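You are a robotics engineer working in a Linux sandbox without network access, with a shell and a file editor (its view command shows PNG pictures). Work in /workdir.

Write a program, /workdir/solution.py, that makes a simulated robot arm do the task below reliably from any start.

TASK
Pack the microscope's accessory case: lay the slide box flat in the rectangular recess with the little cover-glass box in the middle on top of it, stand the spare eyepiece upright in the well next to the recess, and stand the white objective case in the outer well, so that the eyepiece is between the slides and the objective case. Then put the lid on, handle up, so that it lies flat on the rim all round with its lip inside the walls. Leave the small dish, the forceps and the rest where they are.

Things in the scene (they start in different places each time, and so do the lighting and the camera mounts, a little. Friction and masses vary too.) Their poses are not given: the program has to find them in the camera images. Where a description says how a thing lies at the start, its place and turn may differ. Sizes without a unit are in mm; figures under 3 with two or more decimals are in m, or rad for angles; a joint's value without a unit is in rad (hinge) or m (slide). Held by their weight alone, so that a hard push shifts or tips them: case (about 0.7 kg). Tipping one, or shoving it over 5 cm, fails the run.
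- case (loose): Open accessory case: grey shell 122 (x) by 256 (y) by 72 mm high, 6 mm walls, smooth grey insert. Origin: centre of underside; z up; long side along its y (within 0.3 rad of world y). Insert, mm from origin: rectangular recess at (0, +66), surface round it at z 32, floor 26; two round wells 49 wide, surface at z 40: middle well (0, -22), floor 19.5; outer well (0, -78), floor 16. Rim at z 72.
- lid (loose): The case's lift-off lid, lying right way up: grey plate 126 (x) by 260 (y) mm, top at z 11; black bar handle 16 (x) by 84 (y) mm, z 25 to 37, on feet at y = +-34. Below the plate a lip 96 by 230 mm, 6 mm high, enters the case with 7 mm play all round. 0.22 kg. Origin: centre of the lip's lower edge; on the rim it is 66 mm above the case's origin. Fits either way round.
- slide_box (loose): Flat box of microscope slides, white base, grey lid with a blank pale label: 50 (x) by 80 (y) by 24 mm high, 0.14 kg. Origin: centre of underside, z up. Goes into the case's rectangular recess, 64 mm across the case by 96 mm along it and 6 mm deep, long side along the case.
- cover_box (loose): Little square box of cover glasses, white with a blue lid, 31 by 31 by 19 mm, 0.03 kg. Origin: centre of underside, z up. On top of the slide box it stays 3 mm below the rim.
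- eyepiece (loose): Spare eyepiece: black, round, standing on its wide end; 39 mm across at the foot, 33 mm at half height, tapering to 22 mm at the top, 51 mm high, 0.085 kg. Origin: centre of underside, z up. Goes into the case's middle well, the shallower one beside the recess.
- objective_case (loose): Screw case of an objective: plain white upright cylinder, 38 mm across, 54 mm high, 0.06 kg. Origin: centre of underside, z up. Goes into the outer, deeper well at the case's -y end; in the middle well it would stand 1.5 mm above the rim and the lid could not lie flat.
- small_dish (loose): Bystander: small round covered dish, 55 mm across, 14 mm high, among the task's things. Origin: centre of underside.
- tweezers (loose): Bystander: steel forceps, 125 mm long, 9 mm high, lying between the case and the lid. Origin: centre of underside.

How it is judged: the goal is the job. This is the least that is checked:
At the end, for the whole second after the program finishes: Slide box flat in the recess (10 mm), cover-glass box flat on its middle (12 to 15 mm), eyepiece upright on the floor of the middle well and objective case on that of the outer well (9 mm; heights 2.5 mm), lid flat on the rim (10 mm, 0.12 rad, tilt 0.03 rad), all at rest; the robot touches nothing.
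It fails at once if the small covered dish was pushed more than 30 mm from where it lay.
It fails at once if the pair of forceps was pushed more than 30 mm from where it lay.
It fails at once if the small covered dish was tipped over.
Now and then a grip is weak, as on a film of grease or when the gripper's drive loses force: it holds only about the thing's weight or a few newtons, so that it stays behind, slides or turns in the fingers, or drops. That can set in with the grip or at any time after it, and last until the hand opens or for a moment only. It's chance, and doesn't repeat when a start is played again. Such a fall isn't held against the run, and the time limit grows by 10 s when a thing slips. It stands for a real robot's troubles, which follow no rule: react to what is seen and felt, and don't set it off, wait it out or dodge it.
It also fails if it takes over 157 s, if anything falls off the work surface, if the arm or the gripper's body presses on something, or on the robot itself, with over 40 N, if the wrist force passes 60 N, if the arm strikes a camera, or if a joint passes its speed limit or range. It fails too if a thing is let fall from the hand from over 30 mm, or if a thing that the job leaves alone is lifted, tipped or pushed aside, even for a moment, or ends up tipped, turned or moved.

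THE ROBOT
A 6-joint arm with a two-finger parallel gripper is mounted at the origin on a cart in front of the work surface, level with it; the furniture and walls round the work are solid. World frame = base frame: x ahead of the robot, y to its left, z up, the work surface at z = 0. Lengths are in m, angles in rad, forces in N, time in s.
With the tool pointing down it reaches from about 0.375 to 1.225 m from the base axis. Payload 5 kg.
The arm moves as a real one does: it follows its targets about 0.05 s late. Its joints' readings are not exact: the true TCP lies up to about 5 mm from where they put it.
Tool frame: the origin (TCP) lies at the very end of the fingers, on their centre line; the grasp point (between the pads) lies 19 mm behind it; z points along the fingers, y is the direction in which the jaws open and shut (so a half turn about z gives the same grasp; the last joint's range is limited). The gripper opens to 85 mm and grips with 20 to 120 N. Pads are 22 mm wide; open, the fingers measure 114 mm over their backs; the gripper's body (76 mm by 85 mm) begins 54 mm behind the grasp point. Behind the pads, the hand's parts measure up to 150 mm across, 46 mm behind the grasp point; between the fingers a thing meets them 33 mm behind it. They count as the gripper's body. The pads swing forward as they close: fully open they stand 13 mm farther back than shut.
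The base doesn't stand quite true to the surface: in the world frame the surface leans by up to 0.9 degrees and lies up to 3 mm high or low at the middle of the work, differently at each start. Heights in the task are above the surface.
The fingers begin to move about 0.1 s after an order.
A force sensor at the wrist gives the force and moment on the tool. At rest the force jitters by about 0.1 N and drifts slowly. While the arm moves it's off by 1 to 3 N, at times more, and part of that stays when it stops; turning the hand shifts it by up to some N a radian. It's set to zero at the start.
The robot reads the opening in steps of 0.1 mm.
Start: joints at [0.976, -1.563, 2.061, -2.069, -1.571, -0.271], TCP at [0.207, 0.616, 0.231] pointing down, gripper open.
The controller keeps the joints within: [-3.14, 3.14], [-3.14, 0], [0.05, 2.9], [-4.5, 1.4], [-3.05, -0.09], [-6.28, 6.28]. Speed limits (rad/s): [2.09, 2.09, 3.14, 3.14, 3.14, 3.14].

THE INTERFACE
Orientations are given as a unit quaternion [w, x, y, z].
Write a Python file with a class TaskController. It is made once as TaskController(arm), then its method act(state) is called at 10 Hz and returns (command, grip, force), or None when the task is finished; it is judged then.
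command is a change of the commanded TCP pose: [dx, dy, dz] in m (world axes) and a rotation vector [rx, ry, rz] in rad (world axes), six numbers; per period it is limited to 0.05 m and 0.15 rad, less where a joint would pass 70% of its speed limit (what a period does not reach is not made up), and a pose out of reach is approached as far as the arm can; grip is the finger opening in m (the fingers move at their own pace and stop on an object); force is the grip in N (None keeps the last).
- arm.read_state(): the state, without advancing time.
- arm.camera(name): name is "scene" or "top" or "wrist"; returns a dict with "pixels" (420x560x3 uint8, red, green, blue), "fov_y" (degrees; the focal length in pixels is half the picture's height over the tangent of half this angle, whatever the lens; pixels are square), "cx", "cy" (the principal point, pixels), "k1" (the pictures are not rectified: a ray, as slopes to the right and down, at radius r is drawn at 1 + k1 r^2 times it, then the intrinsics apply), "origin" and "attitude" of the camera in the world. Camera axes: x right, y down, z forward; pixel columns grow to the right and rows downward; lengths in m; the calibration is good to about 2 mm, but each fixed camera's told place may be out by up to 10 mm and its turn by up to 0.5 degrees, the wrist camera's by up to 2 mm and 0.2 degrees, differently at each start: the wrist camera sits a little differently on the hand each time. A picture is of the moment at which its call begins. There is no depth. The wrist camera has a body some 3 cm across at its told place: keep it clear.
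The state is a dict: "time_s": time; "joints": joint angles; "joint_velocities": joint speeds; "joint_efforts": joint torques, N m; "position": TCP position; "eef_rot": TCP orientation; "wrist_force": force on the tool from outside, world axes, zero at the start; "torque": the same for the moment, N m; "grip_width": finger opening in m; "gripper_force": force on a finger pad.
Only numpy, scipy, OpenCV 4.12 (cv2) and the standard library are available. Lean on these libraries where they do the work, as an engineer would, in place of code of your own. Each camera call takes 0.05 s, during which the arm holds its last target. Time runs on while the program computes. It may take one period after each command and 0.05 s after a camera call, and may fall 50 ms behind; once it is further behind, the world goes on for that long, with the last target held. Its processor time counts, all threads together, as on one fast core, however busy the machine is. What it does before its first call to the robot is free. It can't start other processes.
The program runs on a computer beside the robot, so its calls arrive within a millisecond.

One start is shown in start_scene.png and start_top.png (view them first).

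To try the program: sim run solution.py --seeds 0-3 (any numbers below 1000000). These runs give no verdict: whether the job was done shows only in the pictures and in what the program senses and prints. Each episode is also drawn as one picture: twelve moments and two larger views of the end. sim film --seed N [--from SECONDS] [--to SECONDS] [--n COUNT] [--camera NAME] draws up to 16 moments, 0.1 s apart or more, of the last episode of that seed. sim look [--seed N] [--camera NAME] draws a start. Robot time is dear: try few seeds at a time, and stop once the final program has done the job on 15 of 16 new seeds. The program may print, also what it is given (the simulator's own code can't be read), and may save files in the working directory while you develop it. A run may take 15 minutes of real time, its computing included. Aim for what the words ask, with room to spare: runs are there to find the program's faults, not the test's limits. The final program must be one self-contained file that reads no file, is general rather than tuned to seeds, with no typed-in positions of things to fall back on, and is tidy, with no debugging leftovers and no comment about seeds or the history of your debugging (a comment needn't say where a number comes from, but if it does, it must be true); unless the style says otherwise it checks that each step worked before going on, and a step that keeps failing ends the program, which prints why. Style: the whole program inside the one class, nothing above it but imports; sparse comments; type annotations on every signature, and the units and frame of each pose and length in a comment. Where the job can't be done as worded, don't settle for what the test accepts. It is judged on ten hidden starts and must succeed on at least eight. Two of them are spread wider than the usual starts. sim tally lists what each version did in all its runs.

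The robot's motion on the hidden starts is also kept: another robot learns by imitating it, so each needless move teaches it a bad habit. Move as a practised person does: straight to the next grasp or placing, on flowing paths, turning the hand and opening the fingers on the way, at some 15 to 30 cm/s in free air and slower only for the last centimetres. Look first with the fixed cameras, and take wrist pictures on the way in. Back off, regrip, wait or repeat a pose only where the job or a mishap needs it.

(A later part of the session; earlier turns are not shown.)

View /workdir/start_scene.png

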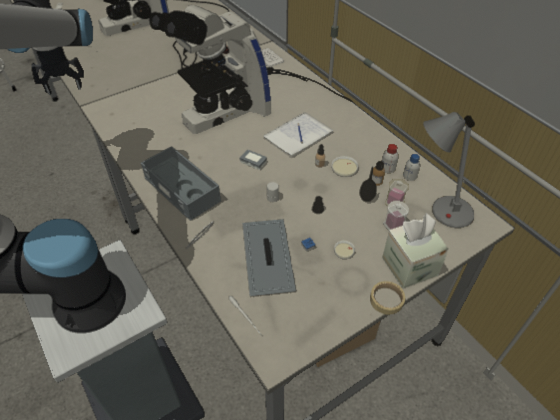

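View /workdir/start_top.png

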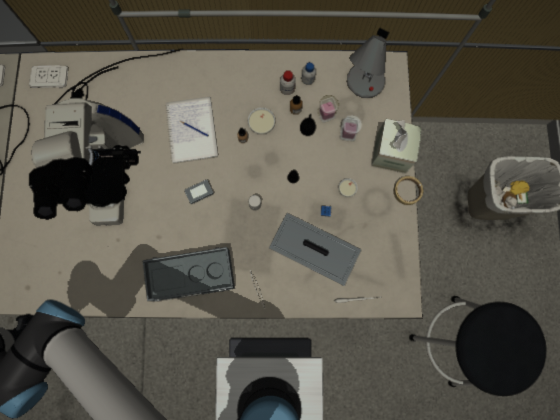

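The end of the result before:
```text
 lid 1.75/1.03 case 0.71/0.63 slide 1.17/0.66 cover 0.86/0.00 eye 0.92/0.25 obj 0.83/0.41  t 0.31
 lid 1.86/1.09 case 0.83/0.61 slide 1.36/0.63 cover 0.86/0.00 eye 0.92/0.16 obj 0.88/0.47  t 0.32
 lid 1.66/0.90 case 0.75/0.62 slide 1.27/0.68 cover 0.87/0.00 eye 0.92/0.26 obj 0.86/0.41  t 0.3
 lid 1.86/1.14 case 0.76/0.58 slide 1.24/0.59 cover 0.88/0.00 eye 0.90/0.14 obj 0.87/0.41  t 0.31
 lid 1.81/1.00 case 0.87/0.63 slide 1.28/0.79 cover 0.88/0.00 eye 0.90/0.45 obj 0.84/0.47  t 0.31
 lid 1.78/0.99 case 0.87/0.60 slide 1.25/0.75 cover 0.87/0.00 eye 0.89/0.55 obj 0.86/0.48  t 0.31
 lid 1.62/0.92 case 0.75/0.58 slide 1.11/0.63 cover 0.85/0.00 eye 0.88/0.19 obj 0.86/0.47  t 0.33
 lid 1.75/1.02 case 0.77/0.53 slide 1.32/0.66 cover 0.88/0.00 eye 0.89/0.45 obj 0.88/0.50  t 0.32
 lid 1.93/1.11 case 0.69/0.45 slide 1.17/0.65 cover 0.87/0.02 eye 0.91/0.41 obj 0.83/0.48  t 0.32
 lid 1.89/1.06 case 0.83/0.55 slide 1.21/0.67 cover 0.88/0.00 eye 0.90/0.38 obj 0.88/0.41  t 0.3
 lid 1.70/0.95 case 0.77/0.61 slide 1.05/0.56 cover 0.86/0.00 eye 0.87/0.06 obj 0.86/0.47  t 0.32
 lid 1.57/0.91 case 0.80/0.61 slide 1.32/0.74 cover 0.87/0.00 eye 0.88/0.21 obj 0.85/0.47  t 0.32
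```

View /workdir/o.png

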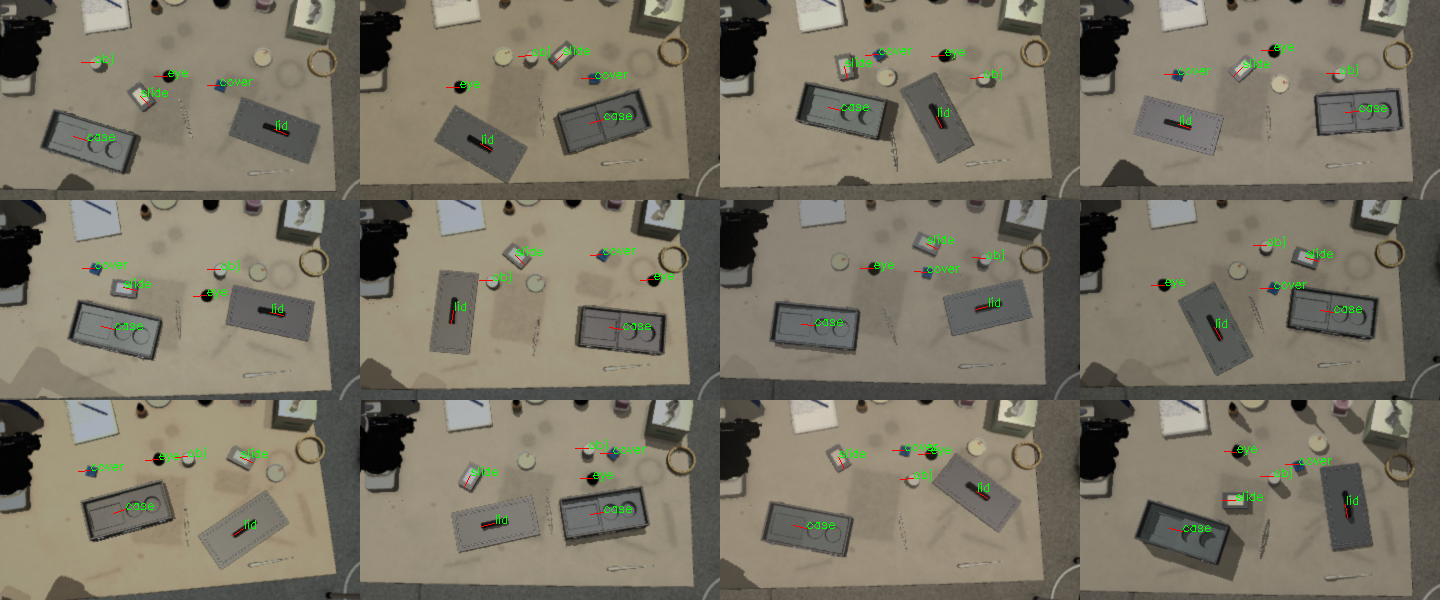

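```bash
cd /workdir; (cat coarse.py; cat <<'E'
import pickle
class TaskController:
    def __init__(s,arm):
        s.arm=arm;s.g=s.run();s.log=[];s.pics=[];s.grip=.085
    def act(s,st):
        s.st=st
        c=next(s.g,None)
        if c is None:
            pickle.dump(dict(log=s.log,pics=s.pics,o=s.o,top=s.top),open('/workdir/data/e%06d.pkl'%(s.top['origin'][0]*1e6),'wb'));print('%06d'%(s.top['origin'][0]*1e6));return None
        s.log.append((st,s.p.copy()));return c,s.grip,None
    def pic(s,n):
        st=s.arm.read_state();s.pics.append((n,s.arm.camera('wrist'),st))
    def go(s,p,pic=None,v=.3):
        p=np.array(p,float);a=s.p.copy();n=int(max(np.linalg.norm((p-a)[:3])/v,abs(p-a)[3]/1.2)*15)+3
        for i in range(1,n+1):
            q=a+(p-a)*(1-np.cos(np.pi*i/n))/2;d=q-s.p;s.p=q
            yield [*d[:3],0,0,d[3]]
            if pic and i==int(n*.7): s.pic(pic)
    def run(s):
        s.top=s.arm.camera('top');s.o=o=detect(s.top)
        Rt=R(s.st['eef_rot']);s.p=np.array([*s.st['position'],np.arctan2(Rt[1,0],Rt[0,0])])
        yield from s.go([.42,.3,.2,1.3])
        for k in sorted(o,key=lambda k:-o[k][1]):
            p=o[k];yaw=p[3]+np.pi/2 if k in('case','lid','slide') else .3
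            if k!='case': yaw=(yaw+np.pi/2)%np.pi-np.pi/2
            yield from s.go([p[0],p[1],.16,yaw],k)
            s.pic(k)
            yield from s.go([p[0],p[1],.1 if k=='case' else .08,yaw])
            yield [0]*6
            s.pic(k)
            yield from s.go([p[0],p[1],.12,yaw])
        for g in (.06,.04,0):
            s.grip=g
            for i in range(7): yield [0]*6
            s.pic('grip')
E
) > ex.py; sim run ex.py --seeds 0,8,10; ls data pics
```

```text
seed 0: ran (20.88 s, 0.28 s of it while the program computed)
  peaks (forces smoothed over 0.04 s; joint_speed as a share of its limit): {'wrist_N': 4.24, 'joint_speed': 0.49}
  printed:
    311532
seed 8: ran (25.57 s, 0.28 s of it while the program computed)
  peaks (forces smoothed over 0.04 s; joint_speed as a share of its limit): {'wrist_N': 4.26, 'joint_speed': 0.39}
  printed:
    291231
seed 10: ran (20.61 s, 0.31 s of it while the program computed)
  peaks (forces smoothed over 0.04 s; joint_speed as a share of its limit): {'wrist_N': 4.23, 'joint_speed': 0.38}
  printed:
    312895
seed 0 drawn, picture: /workdir/pics/film_17_0.png
seed 8 drawn, picture: /workdir/pics/film_17_8.png
seed 10 drawn, picture: /workdir/pics/film_17_10.png
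3 run
data:
e291231.pkl
e311532.pkl
e312895.pkl
s0.pkl
s1.pkl
s10.pkl
s11.pkl
s2.pkl
s3.pkl
s4.pkl
s5.pkl
s6.pkl
s7.pkl
s8.pkl
s9.pkl

pics:
film_17_0.png
film_17_10.png
film_17_8.png
```

```bash
cd /workdir; python3 - <<'E'
from u import *
for n,f in enumerate(['311532','312895']):
    d=pickle.load(open(f'data/e{f}.pkl','rb'))
    P=d['pics']
    ims=[p[1]['pixels'][:,:,::-1] for p in P if p[0]!='grip']
    ims=[ims[i] for i in range(18) if i%3!=1]
    cv2.imwrite(f'o{n}.png',np.vstack([np.hstack(ims[i:i+4]) for i in (0,4,8)]))
for st,p in d['log'][:45]: print('%.2f'%st['time_s'],p[:3],st['position']-p[:3],st['wrist_force'])
for n,c,st in P[:6]: print(R(st['eef_rot']).T@(c['origin']-st['position']))
print([(round(s['time_s'],2),s['grip_width']) for s,p in d['log'][-22:]])
cv2.imwrite('w.png',np.hstack([p[1]['pixels'][:,:,::-1] for p in P[-3:]]))
E
```

View /workdir/o0.png

View /workdir/o1.png

View /workdir/w.png

View /workdir/pics/film_17_0.png

```text
0.00 [0.2079 0.6146 0.2312] [-0.0011  0.0016  0.0002] [0. 0. 0.]
0.46 [0.2111 0.6098 0.2307] [-0.0037  0.0056  0.0006] [-0.0284 -0.0368 -0.2074]
0.56 [0.2165 0.6019 0.2299] [-0.0068  0.0102  0.001 ] [-0.7074  0.4234 -0.3672]
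0.66 [0.2237 0.5911 0.2289] [-0.0097  0.0145  0.0015] [-0.335  -0.0446 -0.3701]
0.76 [0.2329 0.5776 0.2275] [-0.0125  0.0185  0.0018] [ 0.3826  0.4044 -0.3619]
0.86 [0.2436 0.5617 0.2259] [-0.0149  0.0222  0.0022] [ 0.3589  0.3546 -0.5051]
0.96 [0.2558 0.5436 0.2241] [-0.017   0.0254  0.0025] [ 0.0452  0.5343 -0.7358]
1.06 [0.2691 0.5238 0.2222] [-0.0188  0.0281  0.0028] [ 0.7005 -0.2537  0.1468]
1.16 [0.2834 0.5027 0.2201] [-0.0202  0.0302  0.003 ] [ 0.0542 -1.6449  0.7905]
1.26 [0.2982 0.4806 0.2179] [-0.0212  0.0317  0.0032] [-0.1431  0.778   0.3337]
1.36 [0.3134 0.4581 0.2157] [-0.0218  0.0325  0.0033] [0.868  0.4184 2.1825]
1.46 [0.3286 0.4356 0.2134] [-0.0219  0.0327  0.0033] [ 0.4286 -2.0266 -0.1047]
1.56 [0.3434 0.4136 0.2113] [-0.0216  0.0322  0.0032] [-0.5335  0.2013 -1.0539]
1.66 [0.3577 0.3924 0.2092] [-0.0208  0.0311  0.0031] [ 0.3286  0.3699 -0.7223]
1.76 [0.371  0.3726 0.2072] [-0.0196  0.0294  0.0029] [-0.437   0.3809  0.8016]
1.86 [0.3832 0.3546 0.2054] [-0.018   0.027   0.0027] [0.6303 0.1361 0.1468]
1.96 [0.394  0.3386 0.2038] [-0.0161  0.0241  0.0024] [-0.9873  1.3357 -0.1574]
2.06 [0.4031 0.3251 0.2025] [-0.0139  0.0207  0.0021] [ 1.1284  0.7448 -0.5761]
2.16 [0.4104 0.3143 0.2014] [-0.0113  0.0169  0.0017] [ 0.6951 -0.6285  0.2214]
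2.26 [0.4157 0.3064 0.2006] [-0.0085  0.0127  0.0013] [ 0.1009  0.0007 -0.1178]
2.36 [0.4189 0.3016 0.2002] [-0.0055  0.0083  0.0008] [ 0.058  -0.7467 -0.0442]
2.46 [0.42 0.3  0.2 ] [-0.0025  0.0037  0.0004] [-0.1619 -0.0301  0.0989]
2.56 [0.4223 0.2968 0.1962] [-0.0027  0.0038  0.0039] [-0.1282 -0.4137  0.4668]
2.66 [0.4283 0.2886 0.1862] [-0.0069  0.0097  0.012 ] [ 0.0099  0.5659 -0.7713]
2.76 [0.4357 0.2784 0.1738] [-0.0099  0.0142  0.0173] [-0.1818  0.8539 -1.5848]
2.86 [0.4417 0.2702 0.1638] [-0.0093  0.013   0.0158] [ 0.4091 -0.1943  0.5222]
3.01 [0.444 0.267 0.16 ] [-0.0048  0.0069  0.0085] [0.4574 0.8958 0.2659]
3.11 [0.444 0.267 0.156] [-0.0011  0.0013  0.0055] [-0.3859 -0.6429 -0.7251]
3.26 [0.444 0.267 0.145] [ 0.0002 -0.0001  0.0129] [-0.2724  0.2513  0.6838]
3.36 [0.444 0.267 0.13 ] [0.0004 0.0001 0.0204] [ 0.2621 -0.4943 -0.8962]
3.46 [0.444 0.267 0.115] [0.0003 0.0001 0.0221] [ 0.9774 -0.1918 -0.4018]
3.56 [0.444 0.267 0.104] [0.0001 0.     0.0178] [ 0.4514 -0.3352 -1.3917]
3.66 [0.444 0.267 0.1  ] [-0.0001 -0.      0.0088] [ 0.0516 -0.4867  0.4517]
3.76 [0.444 0.267 0.1  ] [-0.0003 -0.0001  0.0014] [ 0.7698 -0.602   1.0881]
3.86 [0.444 0.267 0.105] [-0.0002 -0.0001 -0.0053] [-0.0831 -0.3085  0.0117]
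4.01 [0.444 0.267 0.115] [-0.0002 -0.0001 -0.0126] [-0.377   0.1961 -0.202 ]
4.11 [0.444 0.267 0.12 ] [-0.0002 -0.0001 -0.0099] [ 0.9108  0.9252 -1.2319]
4.21 [0.4465 0.266  0.1204] [-0.0023  0.0011 -0.0025] [-0.3341  0.508   0.1043]
4.31 [0.4537 0.2629 0.1217] [-0.0083  0.0037 -0.0012] [-0.7933  0.4742  0.3517]
4.41 [0.4655 0.2578 0.1238] [-0.0153  0.0065 -0.0027] [-0.855  -0.1033  0.1911]
4.51 [0.4812 0.2511 0.1266] [-0.0213  0.0091 -0.0038] [-1.7796 -0.7211 -0.099 ]
4.61 [0.5003 0.243  0.13  ] [-0.0264  0.0113 -0.0047] [ 0.5949 -1.9269 -0.5436]
4.71 [0.5217 0.2338 0.1338] [-0.0303  0.013  -0.0054] [ 0.4601 -0.5124 -1.7722]
4.81 [0.5447 0.224  0.1379] [-0.0329  0.0141 -0.0058] [ 0.063  -0.0835  0.7128]
4.91 [0.5683 0.214  0.1421] [-0.034   0.0146 -0.006 ] [-0.7935  1.0844  0.5403]
[ 0.079   0.017  -0.1416]
[ 0.079   0.017  -0.1416]
[ 0.079   0.017  -0.1416]
[ 0.079   0.017  -0.1416]
[ 0.079   0.017  -0.1416]
[ 0.079   0.017  -0.1416]
[(16.96, 0.08496000000000001), (17.06, 0.08496000000000001), (17.16, 0.08496000000000001), (17.26, 0.07272), (17.36, 0.060360000000000004), (17.46, 0.060000000000000005), (17.56, 0.060000000000000005), (17.66, 0.060000000000000005), (17.76, 0.060000000000000005), (17.91, 0.060000000000000005), (18.01, 0.0468), (18.11, 0.03996), (18.21, 0.03996), (18.31, 0.03996), (18.41, 0.03996), (18.51, 0.03996), (18.66, 0.03996), (18.76, 0.02676), (18.86, 0.01176), (18.96, 0.00012), (19.06, 0.0), (19.16, 0.0)]
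```

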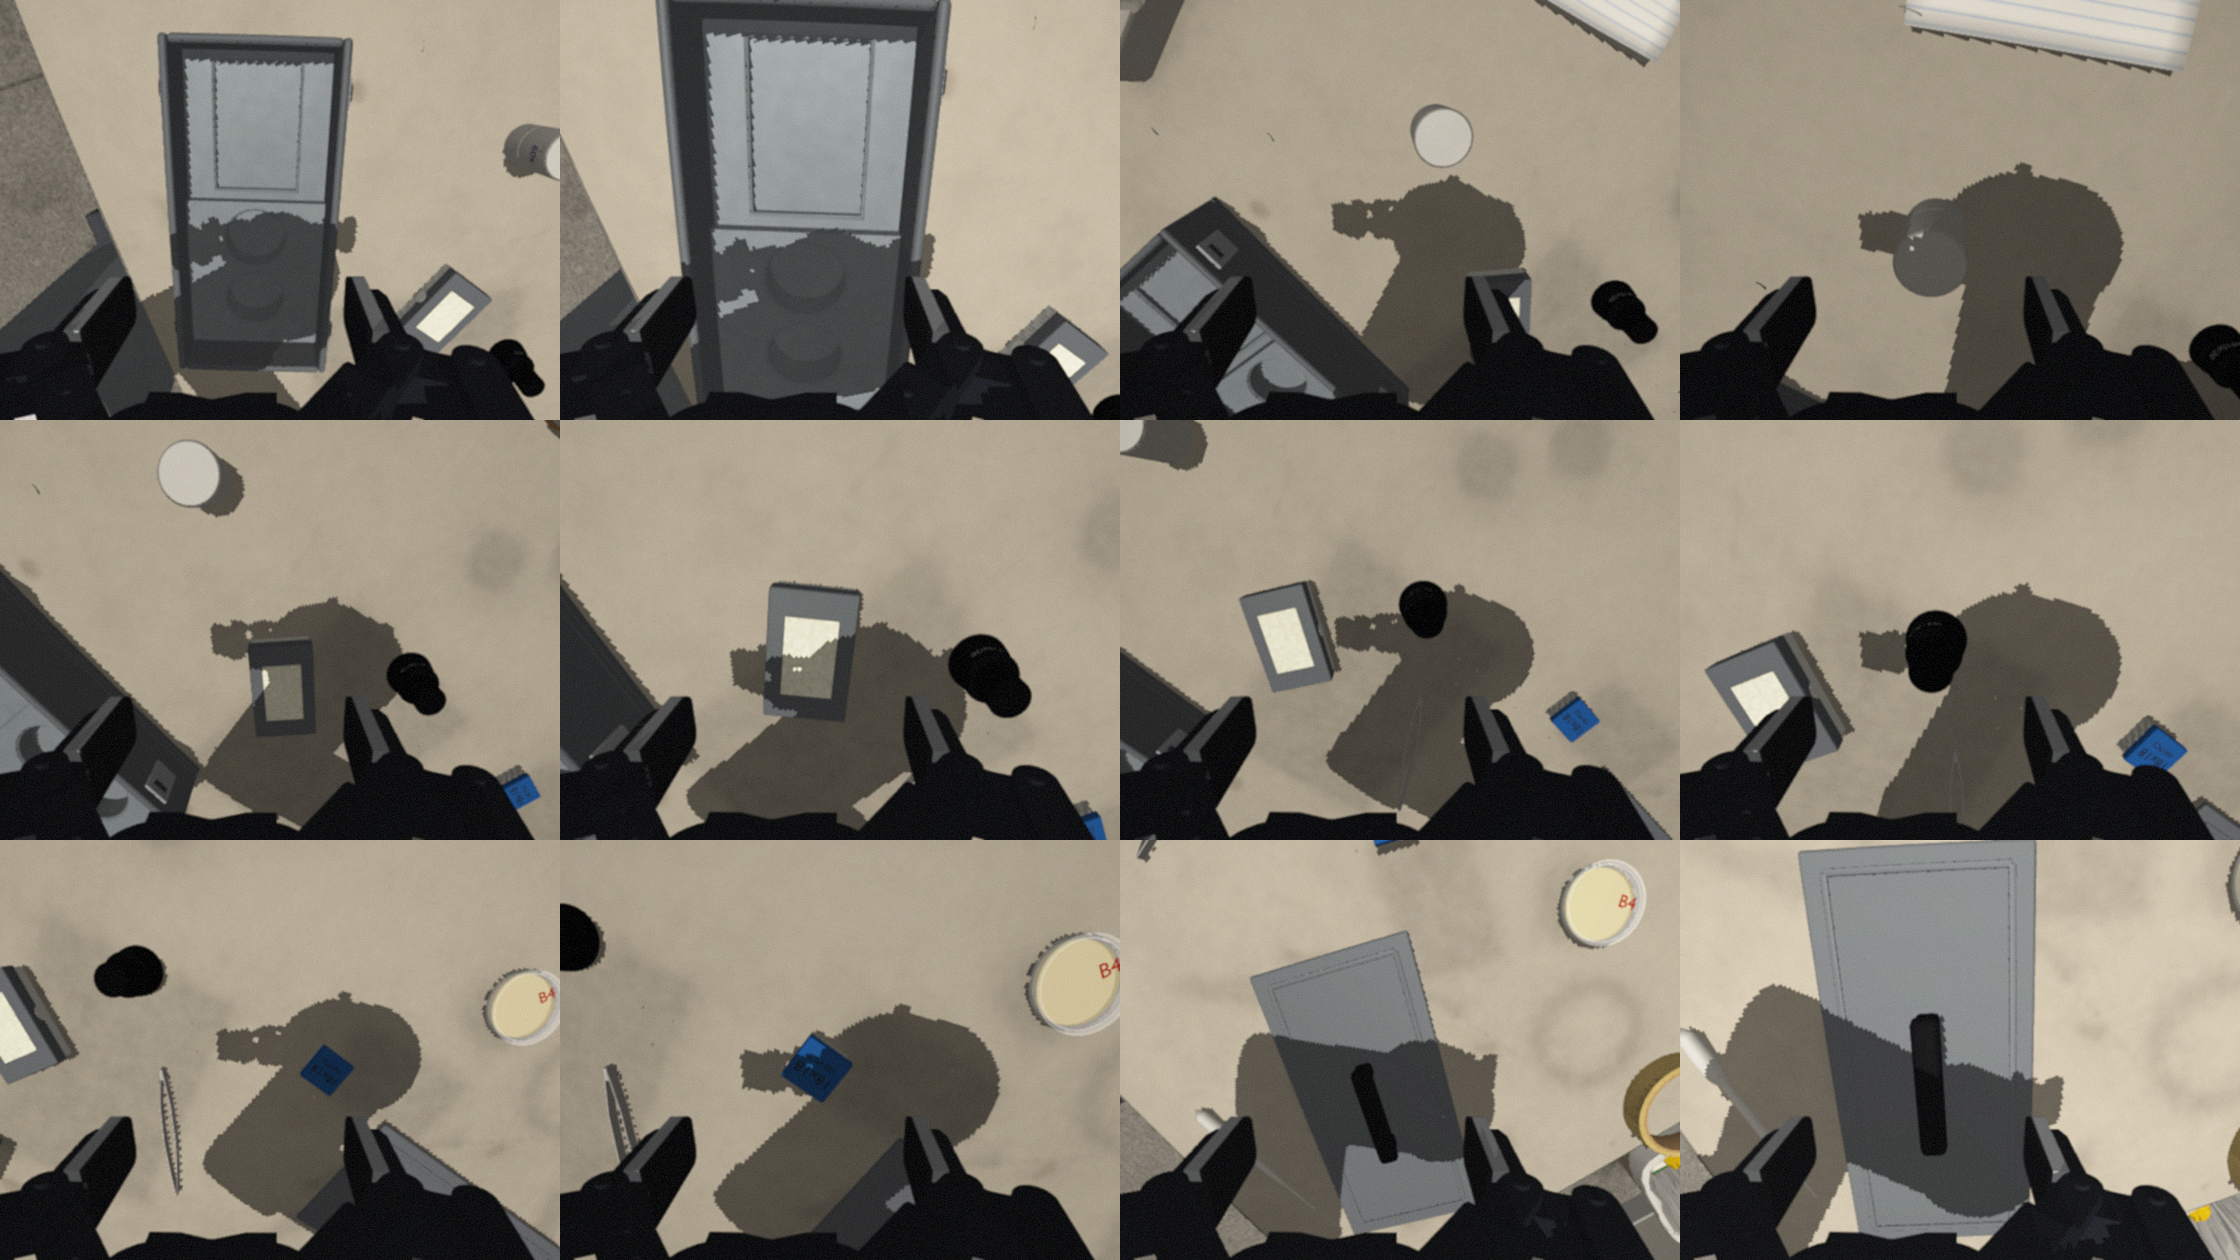

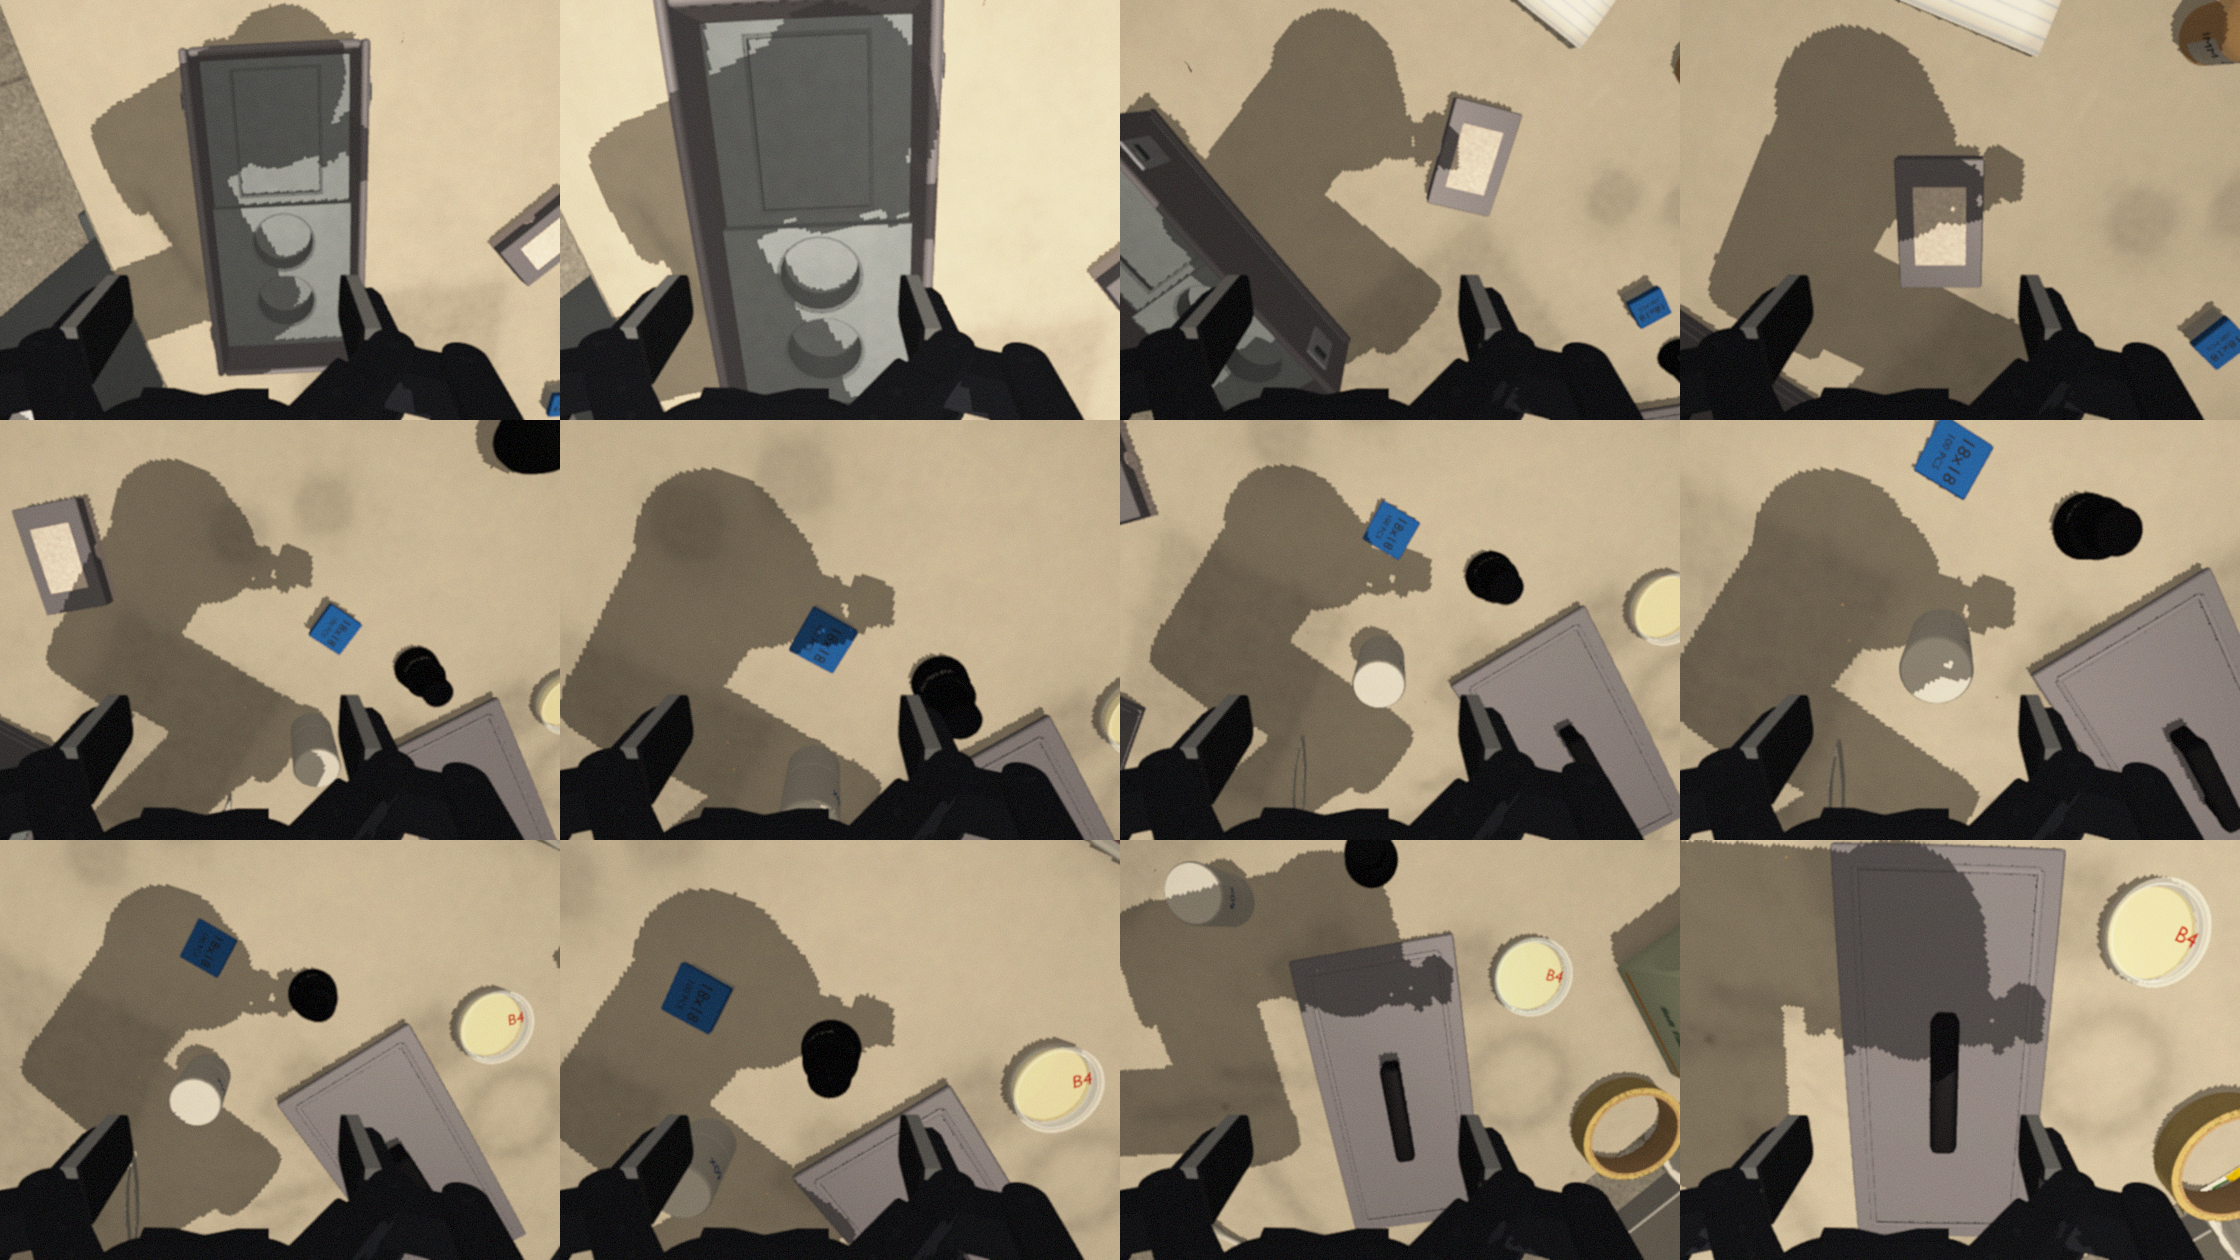

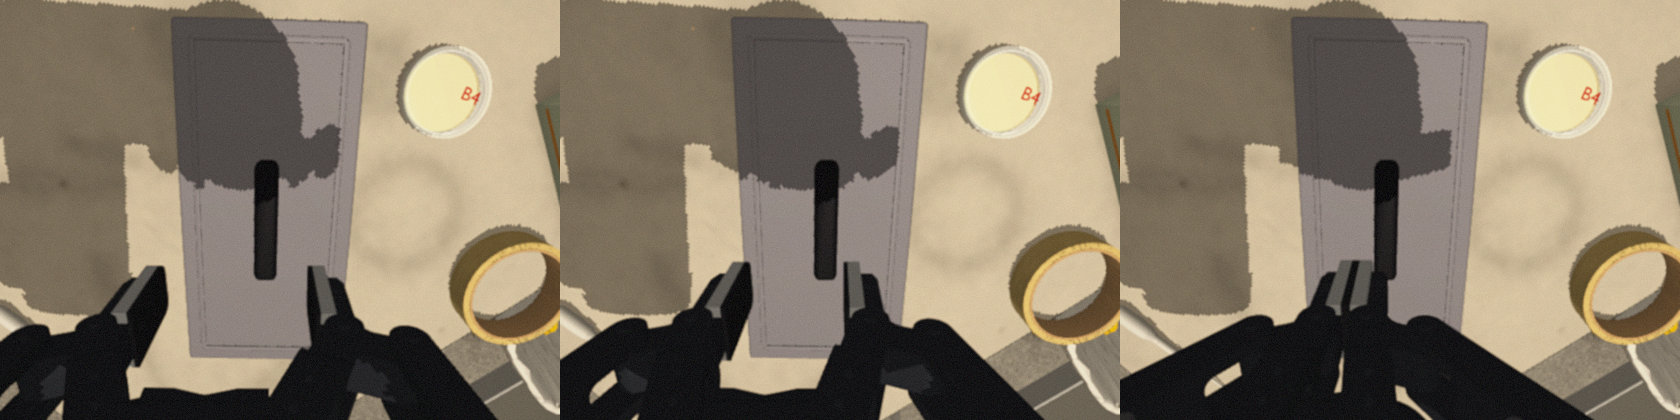

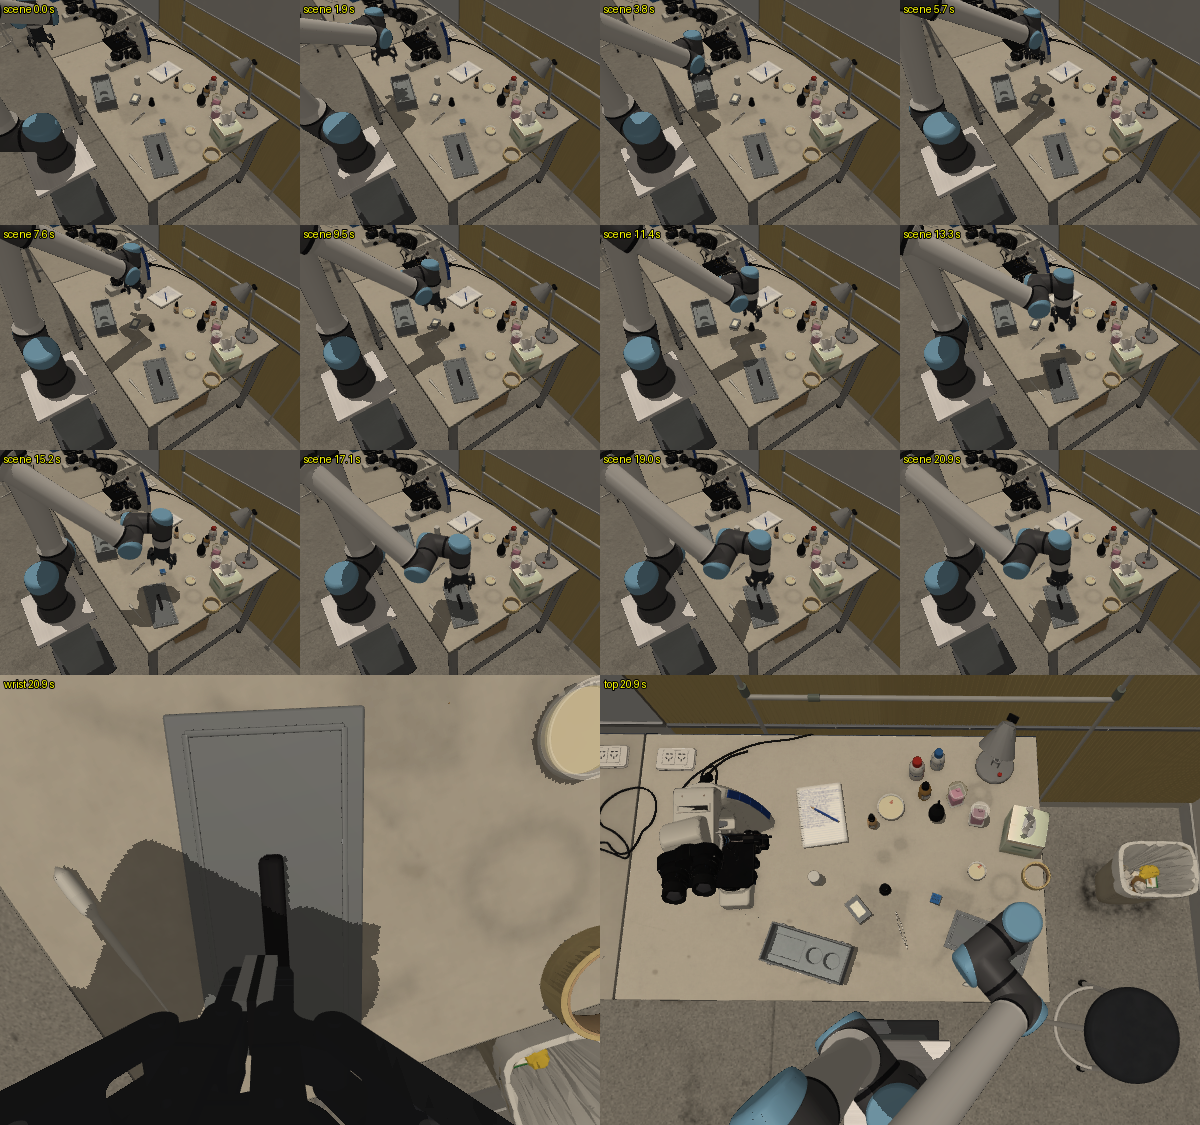

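```bash
cd /workdir; python3 - <<'E'
from u import *
rows=[]
for n,f in enumerate(['311532','312895','291231']):
    d=pickle.load(open(f'data/e{f}.pkl','rb'))
    r=[]
    for k in ('case','obj','slide','eye'):
        im=[p for p in d['pics'] if p[0]==k][2][1]['pixels'].astype(np.float32)
        l=np.log(cv2.GaussianBlur(im,(0,0),1)+6);C=l[...,2]-l[...,0]
        r.append(np.clip(160+C*450,0,255))
    rows.append(np.hstack(r))
cv2.imwrite('o.png',np.vstack(rows).astype(np.uint8))
d=pickle.load(open(f'data/e311532.pkl','rb'));P=d['pics']
def cr(im,x,y,w=70):
    im=(255*(im[:,:,::-1]/255.)**.55).astype(np.uint8);x=np.clip(x,w,560-w);y=np.clip(y,w,420-w)
    return cv2.resize(im[y-w:y+w,x-w:x+w],(480,480),interpolation=cv2.INTER_CUBIC)
g=lambda k,i:[p for p in P if p[0]==k][i][1]['pixels']
a=[cr(g('slide',2),430,255),cr(g('eye',2),80,280),cr(g('eye',2),500,330),cr(g('case',0),520,150)]
b=[cr(g('case',2),130,40),cr(g('case',2),350,50),cr(g('case',2),240,280),cr(g('lid',2),250,200)]
cv2.imwrite('w.png',np.vstack([np.hstack(a),np.hstack(b)]))
E
```

View /workdir/o.png

View /workdir/w.png

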